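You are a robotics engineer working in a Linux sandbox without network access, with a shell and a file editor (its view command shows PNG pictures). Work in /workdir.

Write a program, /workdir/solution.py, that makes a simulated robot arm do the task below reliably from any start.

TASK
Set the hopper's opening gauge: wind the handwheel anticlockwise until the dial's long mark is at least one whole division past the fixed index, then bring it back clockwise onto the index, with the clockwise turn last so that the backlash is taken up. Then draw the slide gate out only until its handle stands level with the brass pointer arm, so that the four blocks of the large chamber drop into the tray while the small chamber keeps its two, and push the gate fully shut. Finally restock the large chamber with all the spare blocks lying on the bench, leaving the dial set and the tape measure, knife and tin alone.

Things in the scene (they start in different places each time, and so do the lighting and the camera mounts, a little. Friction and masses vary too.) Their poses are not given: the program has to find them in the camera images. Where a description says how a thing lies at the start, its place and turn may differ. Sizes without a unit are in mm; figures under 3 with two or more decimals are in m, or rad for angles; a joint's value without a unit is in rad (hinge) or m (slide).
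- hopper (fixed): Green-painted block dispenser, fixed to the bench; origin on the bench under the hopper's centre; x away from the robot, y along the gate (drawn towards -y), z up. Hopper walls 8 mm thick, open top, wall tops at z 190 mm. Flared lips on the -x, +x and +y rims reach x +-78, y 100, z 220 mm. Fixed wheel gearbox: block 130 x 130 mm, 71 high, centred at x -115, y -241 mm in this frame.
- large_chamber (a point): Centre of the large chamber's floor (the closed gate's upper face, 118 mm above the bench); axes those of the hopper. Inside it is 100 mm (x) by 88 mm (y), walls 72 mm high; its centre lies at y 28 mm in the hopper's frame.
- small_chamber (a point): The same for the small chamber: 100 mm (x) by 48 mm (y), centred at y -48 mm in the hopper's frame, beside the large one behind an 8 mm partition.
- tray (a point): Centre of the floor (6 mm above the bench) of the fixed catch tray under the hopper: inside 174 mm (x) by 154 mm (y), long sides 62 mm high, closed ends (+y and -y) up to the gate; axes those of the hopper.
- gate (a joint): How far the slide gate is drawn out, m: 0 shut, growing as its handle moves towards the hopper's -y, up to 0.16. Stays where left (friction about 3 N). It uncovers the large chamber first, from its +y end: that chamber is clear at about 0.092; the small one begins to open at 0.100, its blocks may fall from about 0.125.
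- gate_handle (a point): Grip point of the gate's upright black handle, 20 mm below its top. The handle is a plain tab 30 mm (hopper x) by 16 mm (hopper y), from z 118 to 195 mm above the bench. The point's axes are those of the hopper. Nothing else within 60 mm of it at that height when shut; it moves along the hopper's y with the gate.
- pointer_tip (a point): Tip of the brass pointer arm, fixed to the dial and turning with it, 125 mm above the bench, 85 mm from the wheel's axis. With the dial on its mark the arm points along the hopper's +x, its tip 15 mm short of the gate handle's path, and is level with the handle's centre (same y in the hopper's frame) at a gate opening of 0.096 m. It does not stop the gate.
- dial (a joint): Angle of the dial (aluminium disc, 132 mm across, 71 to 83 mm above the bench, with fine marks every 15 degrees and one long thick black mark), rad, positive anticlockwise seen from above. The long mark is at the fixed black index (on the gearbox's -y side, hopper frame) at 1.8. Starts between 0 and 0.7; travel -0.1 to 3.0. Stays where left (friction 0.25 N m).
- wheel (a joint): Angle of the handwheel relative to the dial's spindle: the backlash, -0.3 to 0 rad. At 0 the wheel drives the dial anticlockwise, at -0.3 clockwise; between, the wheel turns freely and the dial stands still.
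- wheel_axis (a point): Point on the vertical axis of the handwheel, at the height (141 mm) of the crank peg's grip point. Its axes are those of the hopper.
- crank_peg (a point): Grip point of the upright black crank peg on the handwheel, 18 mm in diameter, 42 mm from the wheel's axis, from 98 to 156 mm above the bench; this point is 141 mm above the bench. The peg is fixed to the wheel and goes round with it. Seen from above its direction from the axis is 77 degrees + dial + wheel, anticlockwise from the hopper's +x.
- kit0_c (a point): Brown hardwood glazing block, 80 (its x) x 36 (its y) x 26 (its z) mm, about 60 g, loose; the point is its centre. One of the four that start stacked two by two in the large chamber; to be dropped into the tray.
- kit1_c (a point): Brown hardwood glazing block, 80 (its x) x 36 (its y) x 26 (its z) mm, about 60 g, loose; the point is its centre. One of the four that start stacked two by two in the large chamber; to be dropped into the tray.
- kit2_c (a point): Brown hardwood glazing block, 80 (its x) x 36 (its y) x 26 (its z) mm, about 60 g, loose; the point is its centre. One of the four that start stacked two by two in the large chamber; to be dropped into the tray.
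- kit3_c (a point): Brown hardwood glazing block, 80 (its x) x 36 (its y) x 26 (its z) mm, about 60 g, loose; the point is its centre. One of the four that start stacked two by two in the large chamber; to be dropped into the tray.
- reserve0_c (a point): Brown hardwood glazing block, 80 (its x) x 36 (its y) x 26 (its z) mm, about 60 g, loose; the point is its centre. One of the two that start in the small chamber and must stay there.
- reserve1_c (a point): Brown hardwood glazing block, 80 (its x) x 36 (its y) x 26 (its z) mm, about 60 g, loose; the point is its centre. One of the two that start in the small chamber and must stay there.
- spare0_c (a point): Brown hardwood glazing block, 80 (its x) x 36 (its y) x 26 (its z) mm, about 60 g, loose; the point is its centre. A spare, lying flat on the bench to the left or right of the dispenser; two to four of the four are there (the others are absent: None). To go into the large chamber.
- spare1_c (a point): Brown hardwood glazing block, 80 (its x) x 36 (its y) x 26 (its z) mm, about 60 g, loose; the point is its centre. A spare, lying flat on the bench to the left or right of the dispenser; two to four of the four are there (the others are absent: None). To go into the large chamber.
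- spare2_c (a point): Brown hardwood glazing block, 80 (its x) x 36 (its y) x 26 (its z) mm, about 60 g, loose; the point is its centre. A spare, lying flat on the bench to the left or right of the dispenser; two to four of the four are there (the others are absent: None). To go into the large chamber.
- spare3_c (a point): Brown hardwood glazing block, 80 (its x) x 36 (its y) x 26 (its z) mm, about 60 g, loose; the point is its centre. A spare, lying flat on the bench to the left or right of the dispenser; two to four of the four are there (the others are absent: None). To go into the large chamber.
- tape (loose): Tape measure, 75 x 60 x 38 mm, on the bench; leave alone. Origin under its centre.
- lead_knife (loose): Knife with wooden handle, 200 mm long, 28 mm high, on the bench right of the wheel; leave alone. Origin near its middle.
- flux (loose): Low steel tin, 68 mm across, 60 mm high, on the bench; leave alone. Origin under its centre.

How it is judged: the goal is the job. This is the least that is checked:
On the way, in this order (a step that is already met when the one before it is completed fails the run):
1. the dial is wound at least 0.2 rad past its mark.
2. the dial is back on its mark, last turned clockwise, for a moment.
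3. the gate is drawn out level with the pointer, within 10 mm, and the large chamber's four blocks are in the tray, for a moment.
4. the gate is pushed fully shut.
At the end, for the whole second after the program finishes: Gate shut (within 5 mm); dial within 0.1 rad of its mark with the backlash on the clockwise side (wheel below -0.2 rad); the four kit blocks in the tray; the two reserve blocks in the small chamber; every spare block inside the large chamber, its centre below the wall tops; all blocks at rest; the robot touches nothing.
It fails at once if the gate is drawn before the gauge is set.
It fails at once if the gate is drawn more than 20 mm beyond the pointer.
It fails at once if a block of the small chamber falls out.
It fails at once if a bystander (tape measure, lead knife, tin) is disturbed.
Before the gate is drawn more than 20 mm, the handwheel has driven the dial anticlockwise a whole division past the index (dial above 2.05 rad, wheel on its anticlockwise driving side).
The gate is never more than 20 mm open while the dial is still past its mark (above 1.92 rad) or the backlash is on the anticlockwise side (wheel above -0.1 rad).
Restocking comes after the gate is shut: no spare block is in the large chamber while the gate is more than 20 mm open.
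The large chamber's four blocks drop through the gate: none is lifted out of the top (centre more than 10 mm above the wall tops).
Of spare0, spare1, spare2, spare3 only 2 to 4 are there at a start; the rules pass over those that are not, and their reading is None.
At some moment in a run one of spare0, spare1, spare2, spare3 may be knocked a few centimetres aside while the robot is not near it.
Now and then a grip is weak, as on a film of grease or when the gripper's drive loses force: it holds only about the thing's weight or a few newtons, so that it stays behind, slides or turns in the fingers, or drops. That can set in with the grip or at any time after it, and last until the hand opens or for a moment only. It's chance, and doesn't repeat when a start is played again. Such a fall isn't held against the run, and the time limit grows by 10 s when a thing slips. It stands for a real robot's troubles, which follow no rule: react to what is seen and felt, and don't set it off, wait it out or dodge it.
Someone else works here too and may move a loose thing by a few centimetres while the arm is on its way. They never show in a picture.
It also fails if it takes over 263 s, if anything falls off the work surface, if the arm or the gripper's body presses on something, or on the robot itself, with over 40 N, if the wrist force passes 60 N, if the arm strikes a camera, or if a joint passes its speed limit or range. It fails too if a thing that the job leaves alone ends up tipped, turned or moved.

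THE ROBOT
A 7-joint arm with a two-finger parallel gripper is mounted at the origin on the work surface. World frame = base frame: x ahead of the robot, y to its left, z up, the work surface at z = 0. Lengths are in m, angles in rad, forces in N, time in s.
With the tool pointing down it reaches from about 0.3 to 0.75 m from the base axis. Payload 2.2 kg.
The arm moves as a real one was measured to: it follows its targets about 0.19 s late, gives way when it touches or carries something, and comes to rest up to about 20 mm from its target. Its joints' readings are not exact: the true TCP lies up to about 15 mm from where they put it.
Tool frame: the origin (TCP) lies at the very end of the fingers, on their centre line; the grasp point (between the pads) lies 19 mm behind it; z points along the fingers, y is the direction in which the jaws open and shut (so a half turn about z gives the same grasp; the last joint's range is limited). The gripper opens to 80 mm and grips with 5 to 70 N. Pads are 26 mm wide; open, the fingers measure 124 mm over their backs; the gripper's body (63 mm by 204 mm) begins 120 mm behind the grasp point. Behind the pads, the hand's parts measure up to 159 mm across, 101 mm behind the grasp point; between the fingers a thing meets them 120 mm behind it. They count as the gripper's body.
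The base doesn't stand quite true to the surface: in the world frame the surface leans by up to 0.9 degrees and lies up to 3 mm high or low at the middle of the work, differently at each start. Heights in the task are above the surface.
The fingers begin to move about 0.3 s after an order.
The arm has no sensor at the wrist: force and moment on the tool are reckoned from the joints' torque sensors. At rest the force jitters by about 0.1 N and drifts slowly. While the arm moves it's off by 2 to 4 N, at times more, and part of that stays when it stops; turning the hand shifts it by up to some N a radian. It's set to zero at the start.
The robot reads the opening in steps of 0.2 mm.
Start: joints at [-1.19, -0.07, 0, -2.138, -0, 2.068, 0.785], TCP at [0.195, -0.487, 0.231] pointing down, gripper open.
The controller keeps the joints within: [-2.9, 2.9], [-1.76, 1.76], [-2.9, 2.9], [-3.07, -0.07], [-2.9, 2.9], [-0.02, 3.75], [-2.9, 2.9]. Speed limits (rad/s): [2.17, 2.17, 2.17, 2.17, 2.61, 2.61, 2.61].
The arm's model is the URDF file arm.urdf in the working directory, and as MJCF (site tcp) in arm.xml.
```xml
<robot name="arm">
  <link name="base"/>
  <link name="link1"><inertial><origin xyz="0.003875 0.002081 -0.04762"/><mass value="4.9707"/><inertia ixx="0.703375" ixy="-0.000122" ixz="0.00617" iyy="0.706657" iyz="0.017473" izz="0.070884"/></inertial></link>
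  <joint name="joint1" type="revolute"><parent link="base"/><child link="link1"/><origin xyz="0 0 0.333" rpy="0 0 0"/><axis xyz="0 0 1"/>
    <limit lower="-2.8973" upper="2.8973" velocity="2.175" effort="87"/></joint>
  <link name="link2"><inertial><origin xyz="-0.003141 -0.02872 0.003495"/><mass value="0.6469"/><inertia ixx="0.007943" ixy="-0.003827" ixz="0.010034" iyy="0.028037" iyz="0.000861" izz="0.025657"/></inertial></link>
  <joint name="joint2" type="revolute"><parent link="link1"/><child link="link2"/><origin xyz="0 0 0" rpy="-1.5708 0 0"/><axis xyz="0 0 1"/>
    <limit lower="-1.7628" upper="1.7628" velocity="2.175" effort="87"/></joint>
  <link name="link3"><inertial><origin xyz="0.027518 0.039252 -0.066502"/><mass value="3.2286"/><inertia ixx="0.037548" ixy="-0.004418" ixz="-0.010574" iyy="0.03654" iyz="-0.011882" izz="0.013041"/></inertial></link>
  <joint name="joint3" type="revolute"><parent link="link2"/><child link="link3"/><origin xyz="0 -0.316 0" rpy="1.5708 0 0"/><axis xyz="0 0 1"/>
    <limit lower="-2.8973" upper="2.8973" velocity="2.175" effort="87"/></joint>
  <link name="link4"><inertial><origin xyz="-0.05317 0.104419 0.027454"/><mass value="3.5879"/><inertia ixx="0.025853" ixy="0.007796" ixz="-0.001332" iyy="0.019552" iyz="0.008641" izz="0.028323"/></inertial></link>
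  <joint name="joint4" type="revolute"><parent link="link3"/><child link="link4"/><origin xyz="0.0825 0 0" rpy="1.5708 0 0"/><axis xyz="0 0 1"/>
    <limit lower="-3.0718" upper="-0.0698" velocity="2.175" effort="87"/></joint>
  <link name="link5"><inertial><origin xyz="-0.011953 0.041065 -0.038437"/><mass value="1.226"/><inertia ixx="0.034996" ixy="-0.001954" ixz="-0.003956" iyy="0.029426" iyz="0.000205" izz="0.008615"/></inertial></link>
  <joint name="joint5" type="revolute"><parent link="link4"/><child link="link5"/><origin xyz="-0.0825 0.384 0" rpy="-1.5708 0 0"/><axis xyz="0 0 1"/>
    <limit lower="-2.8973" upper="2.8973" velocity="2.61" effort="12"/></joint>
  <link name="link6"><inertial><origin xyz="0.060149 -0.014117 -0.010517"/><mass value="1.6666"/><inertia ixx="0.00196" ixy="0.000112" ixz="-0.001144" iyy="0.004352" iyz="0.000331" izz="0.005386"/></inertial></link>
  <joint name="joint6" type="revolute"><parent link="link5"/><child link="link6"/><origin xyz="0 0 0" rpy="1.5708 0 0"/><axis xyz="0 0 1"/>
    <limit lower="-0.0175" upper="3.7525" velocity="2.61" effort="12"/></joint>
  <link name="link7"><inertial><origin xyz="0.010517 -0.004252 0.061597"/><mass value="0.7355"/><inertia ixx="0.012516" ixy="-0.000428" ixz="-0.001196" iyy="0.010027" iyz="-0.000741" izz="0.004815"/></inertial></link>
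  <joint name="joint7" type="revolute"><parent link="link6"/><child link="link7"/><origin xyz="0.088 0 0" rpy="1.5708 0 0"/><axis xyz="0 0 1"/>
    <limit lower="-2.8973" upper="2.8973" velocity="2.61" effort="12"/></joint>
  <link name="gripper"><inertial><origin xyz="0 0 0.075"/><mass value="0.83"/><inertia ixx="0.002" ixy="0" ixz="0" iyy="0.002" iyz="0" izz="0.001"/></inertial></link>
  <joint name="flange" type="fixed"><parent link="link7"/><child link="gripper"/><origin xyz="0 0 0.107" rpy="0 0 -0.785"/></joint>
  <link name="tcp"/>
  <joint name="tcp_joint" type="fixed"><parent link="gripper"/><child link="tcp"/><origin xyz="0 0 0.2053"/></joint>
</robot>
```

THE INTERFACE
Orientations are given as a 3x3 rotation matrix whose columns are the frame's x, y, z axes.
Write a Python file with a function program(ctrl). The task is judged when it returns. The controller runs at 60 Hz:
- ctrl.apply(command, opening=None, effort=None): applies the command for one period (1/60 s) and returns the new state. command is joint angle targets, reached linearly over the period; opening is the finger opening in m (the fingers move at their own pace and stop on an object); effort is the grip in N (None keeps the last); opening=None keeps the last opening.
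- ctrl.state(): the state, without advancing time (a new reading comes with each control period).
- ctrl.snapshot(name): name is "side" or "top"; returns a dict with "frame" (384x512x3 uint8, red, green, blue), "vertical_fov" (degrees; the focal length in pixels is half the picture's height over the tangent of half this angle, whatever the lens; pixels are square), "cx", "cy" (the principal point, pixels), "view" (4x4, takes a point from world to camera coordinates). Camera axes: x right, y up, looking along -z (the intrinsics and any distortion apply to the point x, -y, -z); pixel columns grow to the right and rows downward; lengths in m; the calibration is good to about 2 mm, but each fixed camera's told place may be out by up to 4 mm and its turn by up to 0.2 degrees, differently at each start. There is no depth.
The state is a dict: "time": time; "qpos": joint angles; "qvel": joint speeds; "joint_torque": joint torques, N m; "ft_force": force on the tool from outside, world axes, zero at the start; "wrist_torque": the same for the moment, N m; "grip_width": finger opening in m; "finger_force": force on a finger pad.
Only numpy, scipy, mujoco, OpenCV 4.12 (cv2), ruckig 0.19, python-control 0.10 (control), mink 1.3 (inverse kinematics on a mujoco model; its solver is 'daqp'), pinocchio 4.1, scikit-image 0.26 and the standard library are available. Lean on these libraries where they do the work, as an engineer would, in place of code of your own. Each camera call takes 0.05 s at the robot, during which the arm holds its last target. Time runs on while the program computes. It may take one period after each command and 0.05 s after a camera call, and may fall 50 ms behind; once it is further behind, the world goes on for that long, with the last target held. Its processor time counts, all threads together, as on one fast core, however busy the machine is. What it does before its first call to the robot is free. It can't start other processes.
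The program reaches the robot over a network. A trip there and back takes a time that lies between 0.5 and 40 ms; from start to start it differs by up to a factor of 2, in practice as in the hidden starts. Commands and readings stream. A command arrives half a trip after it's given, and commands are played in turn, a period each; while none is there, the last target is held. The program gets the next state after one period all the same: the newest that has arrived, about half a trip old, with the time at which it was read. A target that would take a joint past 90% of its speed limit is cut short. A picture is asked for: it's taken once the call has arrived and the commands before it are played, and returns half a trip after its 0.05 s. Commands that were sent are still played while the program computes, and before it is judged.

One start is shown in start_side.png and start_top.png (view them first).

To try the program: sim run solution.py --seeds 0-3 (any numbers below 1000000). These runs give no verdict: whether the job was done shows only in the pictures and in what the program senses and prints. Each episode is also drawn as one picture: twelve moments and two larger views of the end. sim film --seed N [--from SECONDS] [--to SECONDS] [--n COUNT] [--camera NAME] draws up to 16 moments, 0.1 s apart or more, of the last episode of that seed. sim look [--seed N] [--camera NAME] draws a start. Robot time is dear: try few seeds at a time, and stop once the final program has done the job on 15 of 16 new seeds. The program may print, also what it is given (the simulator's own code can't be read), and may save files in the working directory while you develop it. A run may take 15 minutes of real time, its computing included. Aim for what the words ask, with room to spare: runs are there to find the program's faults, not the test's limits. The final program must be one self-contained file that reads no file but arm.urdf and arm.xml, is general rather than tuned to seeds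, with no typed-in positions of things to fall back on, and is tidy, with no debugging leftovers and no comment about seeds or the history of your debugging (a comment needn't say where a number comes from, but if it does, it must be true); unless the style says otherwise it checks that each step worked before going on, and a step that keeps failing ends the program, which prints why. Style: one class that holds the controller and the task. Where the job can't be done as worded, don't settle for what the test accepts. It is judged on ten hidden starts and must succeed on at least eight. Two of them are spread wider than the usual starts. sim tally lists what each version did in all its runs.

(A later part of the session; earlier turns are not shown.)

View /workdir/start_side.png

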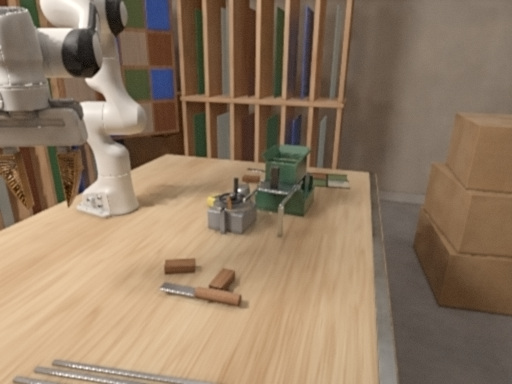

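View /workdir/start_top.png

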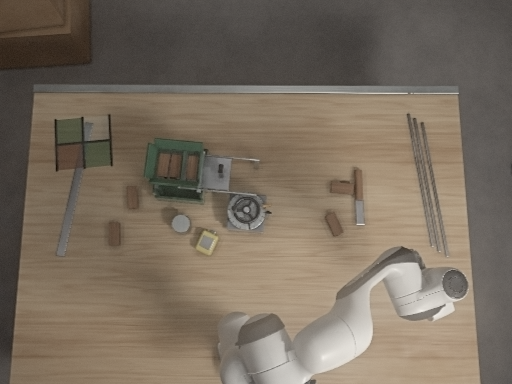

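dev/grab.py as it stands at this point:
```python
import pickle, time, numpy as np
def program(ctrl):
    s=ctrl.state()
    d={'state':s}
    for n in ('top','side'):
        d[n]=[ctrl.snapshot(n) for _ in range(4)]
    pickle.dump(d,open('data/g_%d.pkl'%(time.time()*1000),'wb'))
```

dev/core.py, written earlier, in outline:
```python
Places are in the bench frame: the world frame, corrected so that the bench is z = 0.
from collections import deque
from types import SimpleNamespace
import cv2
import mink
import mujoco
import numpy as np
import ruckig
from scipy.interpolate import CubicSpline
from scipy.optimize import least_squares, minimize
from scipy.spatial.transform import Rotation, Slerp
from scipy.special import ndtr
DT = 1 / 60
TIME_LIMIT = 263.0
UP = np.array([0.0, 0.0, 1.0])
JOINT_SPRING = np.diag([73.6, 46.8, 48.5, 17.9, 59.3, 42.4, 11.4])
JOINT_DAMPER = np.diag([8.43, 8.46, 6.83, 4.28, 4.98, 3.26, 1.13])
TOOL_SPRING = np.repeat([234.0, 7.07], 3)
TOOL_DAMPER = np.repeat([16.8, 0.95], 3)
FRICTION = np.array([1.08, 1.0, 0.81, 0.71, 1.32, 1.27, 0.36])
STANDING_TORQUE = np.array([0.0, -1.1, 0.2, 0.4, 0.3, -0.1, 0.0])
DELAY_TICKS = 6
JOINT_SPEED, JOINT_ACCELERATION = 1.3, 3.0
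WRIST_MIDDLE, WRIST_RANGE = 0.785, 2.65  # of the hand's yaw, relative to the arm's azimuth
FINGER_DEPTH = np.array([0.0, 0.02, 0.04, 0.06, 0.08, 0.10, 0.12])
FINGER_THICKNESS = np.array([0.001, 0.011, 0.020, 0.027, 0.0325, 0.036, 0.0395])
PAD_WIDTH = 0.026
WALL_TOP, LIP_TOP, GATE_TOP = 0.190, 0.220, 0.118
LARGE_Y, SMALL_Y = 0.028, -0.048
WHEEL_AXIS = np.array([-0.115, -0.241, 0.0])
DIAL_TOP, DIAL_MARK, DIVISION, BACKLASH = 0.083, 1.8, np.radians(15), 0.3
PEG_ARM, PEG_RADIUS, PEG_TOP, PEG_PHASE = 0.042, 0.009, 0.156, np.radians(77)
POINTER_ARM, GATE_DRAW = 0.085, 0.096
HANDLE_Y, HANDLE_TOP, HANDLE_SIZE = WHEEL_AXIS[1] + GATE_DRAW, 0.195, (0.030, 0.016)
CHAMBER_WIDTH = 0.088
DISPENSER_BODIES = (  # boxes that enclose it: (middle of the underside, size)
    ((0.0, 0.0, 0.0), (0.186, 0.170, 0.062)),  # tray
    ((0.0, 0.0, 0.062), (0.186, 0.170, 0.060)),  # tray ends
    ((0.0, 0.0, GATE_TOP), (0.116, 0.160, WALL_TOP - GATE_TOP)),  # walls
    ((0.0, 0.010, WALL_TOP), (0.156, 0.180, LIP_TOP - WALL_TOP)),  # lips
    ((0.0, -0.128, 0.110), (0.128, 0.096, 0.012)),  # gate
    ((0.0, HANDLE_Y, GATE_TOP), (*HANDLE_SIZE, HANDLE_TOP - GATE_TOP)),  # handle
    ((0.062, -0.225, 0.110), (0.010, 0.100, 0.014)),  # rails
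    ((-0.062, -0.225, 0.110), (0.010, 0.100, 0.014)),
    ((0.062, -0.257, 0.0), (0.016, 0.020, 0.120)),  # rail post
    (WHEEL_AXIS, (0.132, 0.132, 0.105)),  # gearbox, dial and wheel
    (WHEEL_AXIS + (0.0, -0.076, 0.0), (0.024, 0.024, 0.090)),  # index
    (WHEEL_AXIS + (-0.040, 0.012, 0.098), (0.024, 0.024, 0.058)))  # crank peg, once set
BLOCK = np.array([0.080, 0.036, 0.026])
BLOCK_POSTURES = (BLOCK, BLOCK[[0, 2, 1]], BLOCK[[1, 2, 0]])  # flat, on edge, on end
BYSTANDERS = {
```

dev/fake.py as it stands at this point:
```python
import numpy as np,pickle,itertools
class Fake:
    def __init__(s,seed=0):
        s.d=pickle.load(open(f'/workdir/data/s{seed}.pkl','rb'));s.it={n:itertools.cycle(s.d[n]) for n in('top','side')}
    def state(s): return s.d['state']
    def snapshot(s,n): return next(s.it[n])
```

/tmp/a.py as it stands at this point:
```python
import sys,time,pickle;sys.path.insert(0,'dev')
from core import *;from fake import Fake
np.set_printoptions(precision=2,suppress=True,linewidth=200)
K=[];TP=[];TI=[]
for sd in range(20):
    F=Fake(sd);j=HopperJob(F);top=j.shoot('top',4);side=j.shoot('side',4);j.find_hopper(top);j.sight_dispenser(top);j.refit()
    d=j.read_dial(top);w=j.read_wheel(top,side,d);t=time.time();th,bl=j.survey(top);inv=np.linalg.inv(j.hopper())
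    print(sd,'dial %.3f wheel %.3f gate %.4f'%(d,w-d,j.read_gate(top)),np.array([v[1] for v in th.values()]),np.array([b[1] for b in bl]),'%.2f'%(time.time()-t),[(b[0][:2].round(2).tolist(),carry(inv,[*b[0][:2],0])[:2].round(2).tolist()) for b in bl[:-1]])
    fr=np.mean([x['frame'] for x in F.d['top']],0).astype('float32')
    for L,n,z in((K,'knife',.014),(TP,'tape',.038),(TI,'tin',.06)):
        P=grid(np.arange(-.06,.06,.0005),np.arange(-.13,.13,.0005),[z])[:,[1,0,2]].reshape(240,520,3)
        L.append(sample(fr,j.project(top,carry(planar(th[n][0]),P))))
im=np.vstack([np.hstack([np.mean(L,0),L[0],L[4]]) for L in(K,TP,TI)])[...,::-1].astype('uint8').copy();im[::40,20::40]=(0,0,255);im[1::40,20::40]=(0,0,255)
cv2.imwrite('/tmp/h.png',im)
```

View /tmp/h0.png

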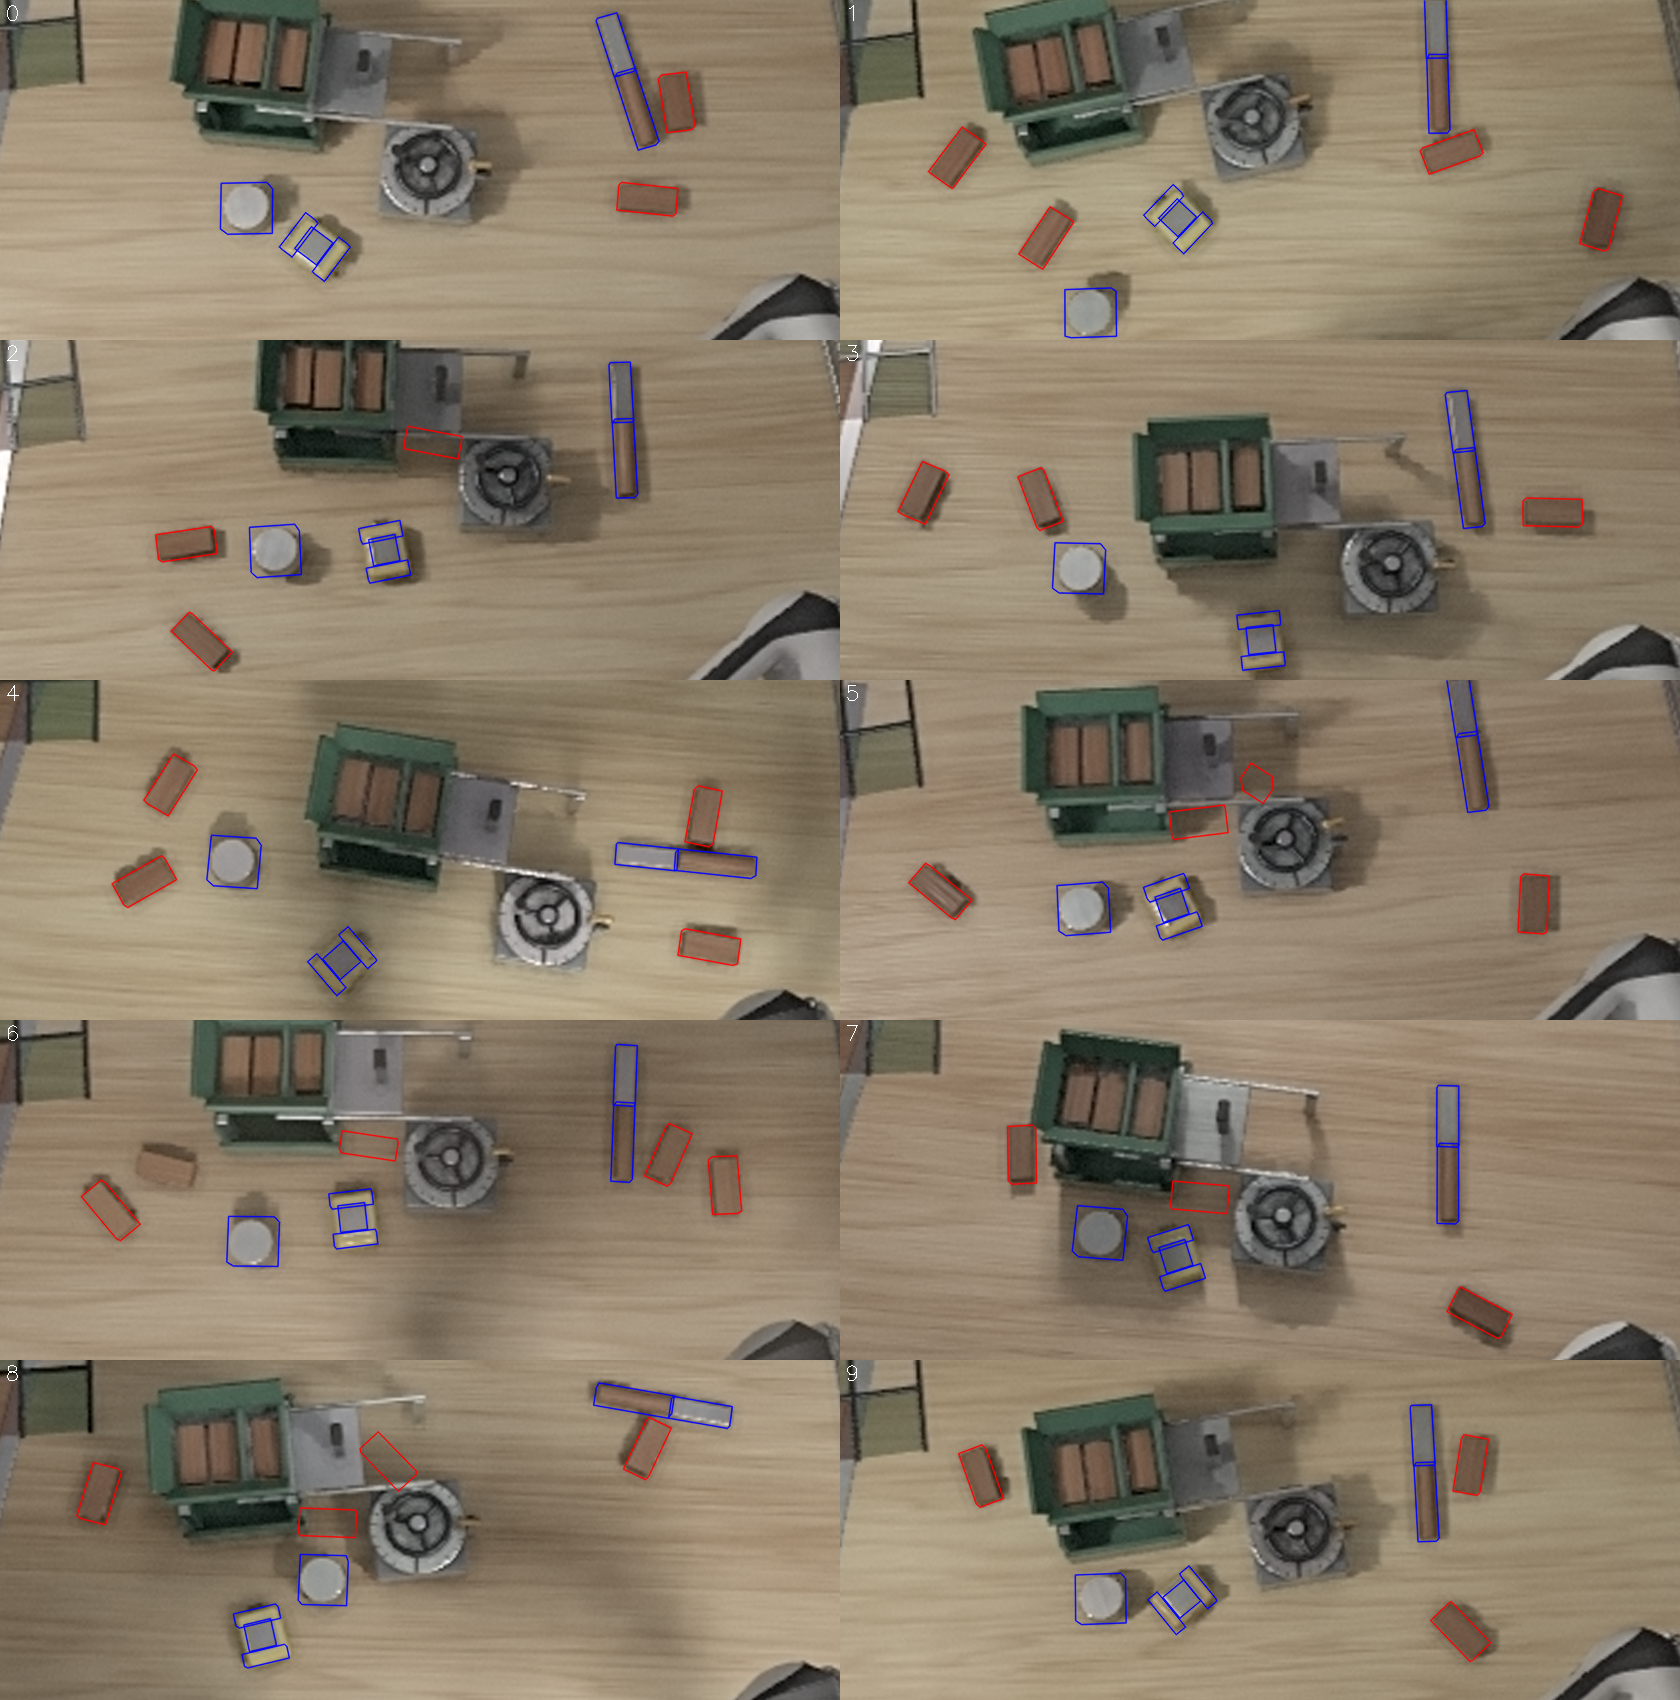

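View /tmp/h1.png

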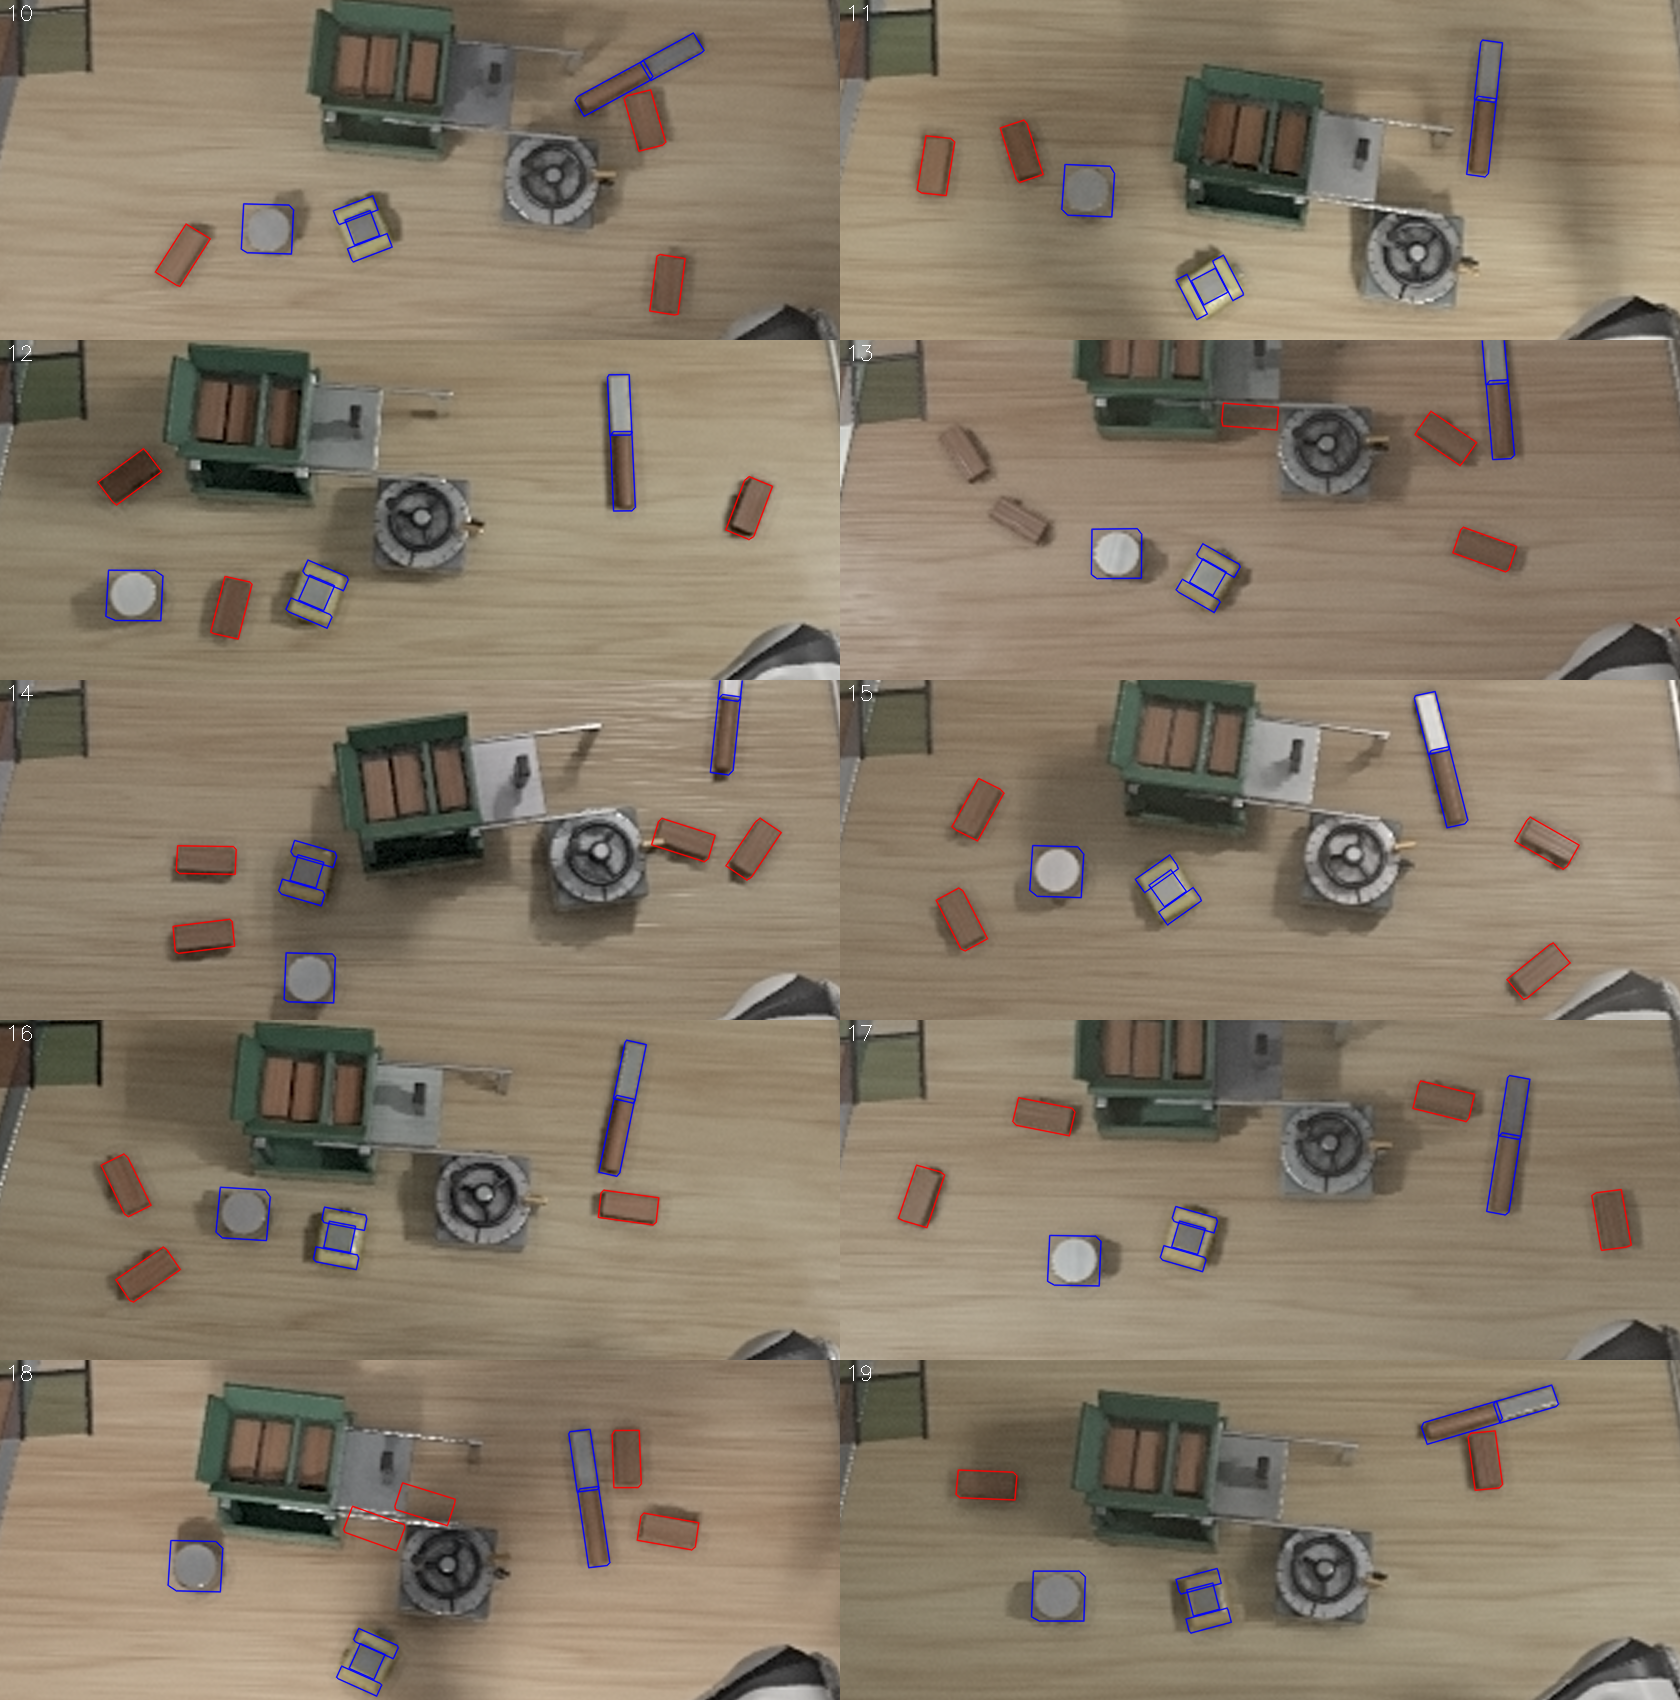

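```bash
cd /workdir; for s in $(seq 20 39); do sim run dev/grab.py --seeds $s >/dev/null; mv data/g_*.pkl data/s$s.pkl; done; cat > /tmp/a.py <<'E'
import sys,time,pickle;sys.path.insert(0,'dev')
from core import *;from fake import Fake
T=[]
for sd in (13,5,6,7,14,18):
    F=Fake(sd);j=HopperJob(F);top=j.shoot('top',2)
    def bg(im,w): return cv2.GaussianBlur(im*w,(0,0),12)/(cv2.GaussianBlur(w,(0,0),12)+1e-6)
    w=((abs(top.redness)<.06)&(abs(top.blueness)<.09)).astype('float32')
    for k in range(2):
        r=top.redness-bg(top.redness,w);b=top.blueness-bg(top.blueness,w);w=cv2.erode(((abs(r)<.025)&(abs(b)<.04)).astype('float32'),np.ones((3,3)))
    sl=np.s_[110:290,40:440];f=F.snapshot('top')['frame'][sl][...,::-1]
    T.append(np.hstack([f]+[np.repeat((128+x[sl]*1000)[...,None],3,2) for x in (top.redness,r,b)]).clip(0,255).astype('uint8'))
    if sd==13:
        for p in [(.57,.44),(.48,.38)]:
            u=j.project(top,[*p,.02]).astype(int);print(r[u[1]-12:u[1]+12,u[0]-12:u[0]+12].max())
cv2.imwrite('/tmp/h.png',np.vstack(T))
E
python /tmp/a.py
```

View /tmp/h.png

```text
0.0673801
0.05226987
```

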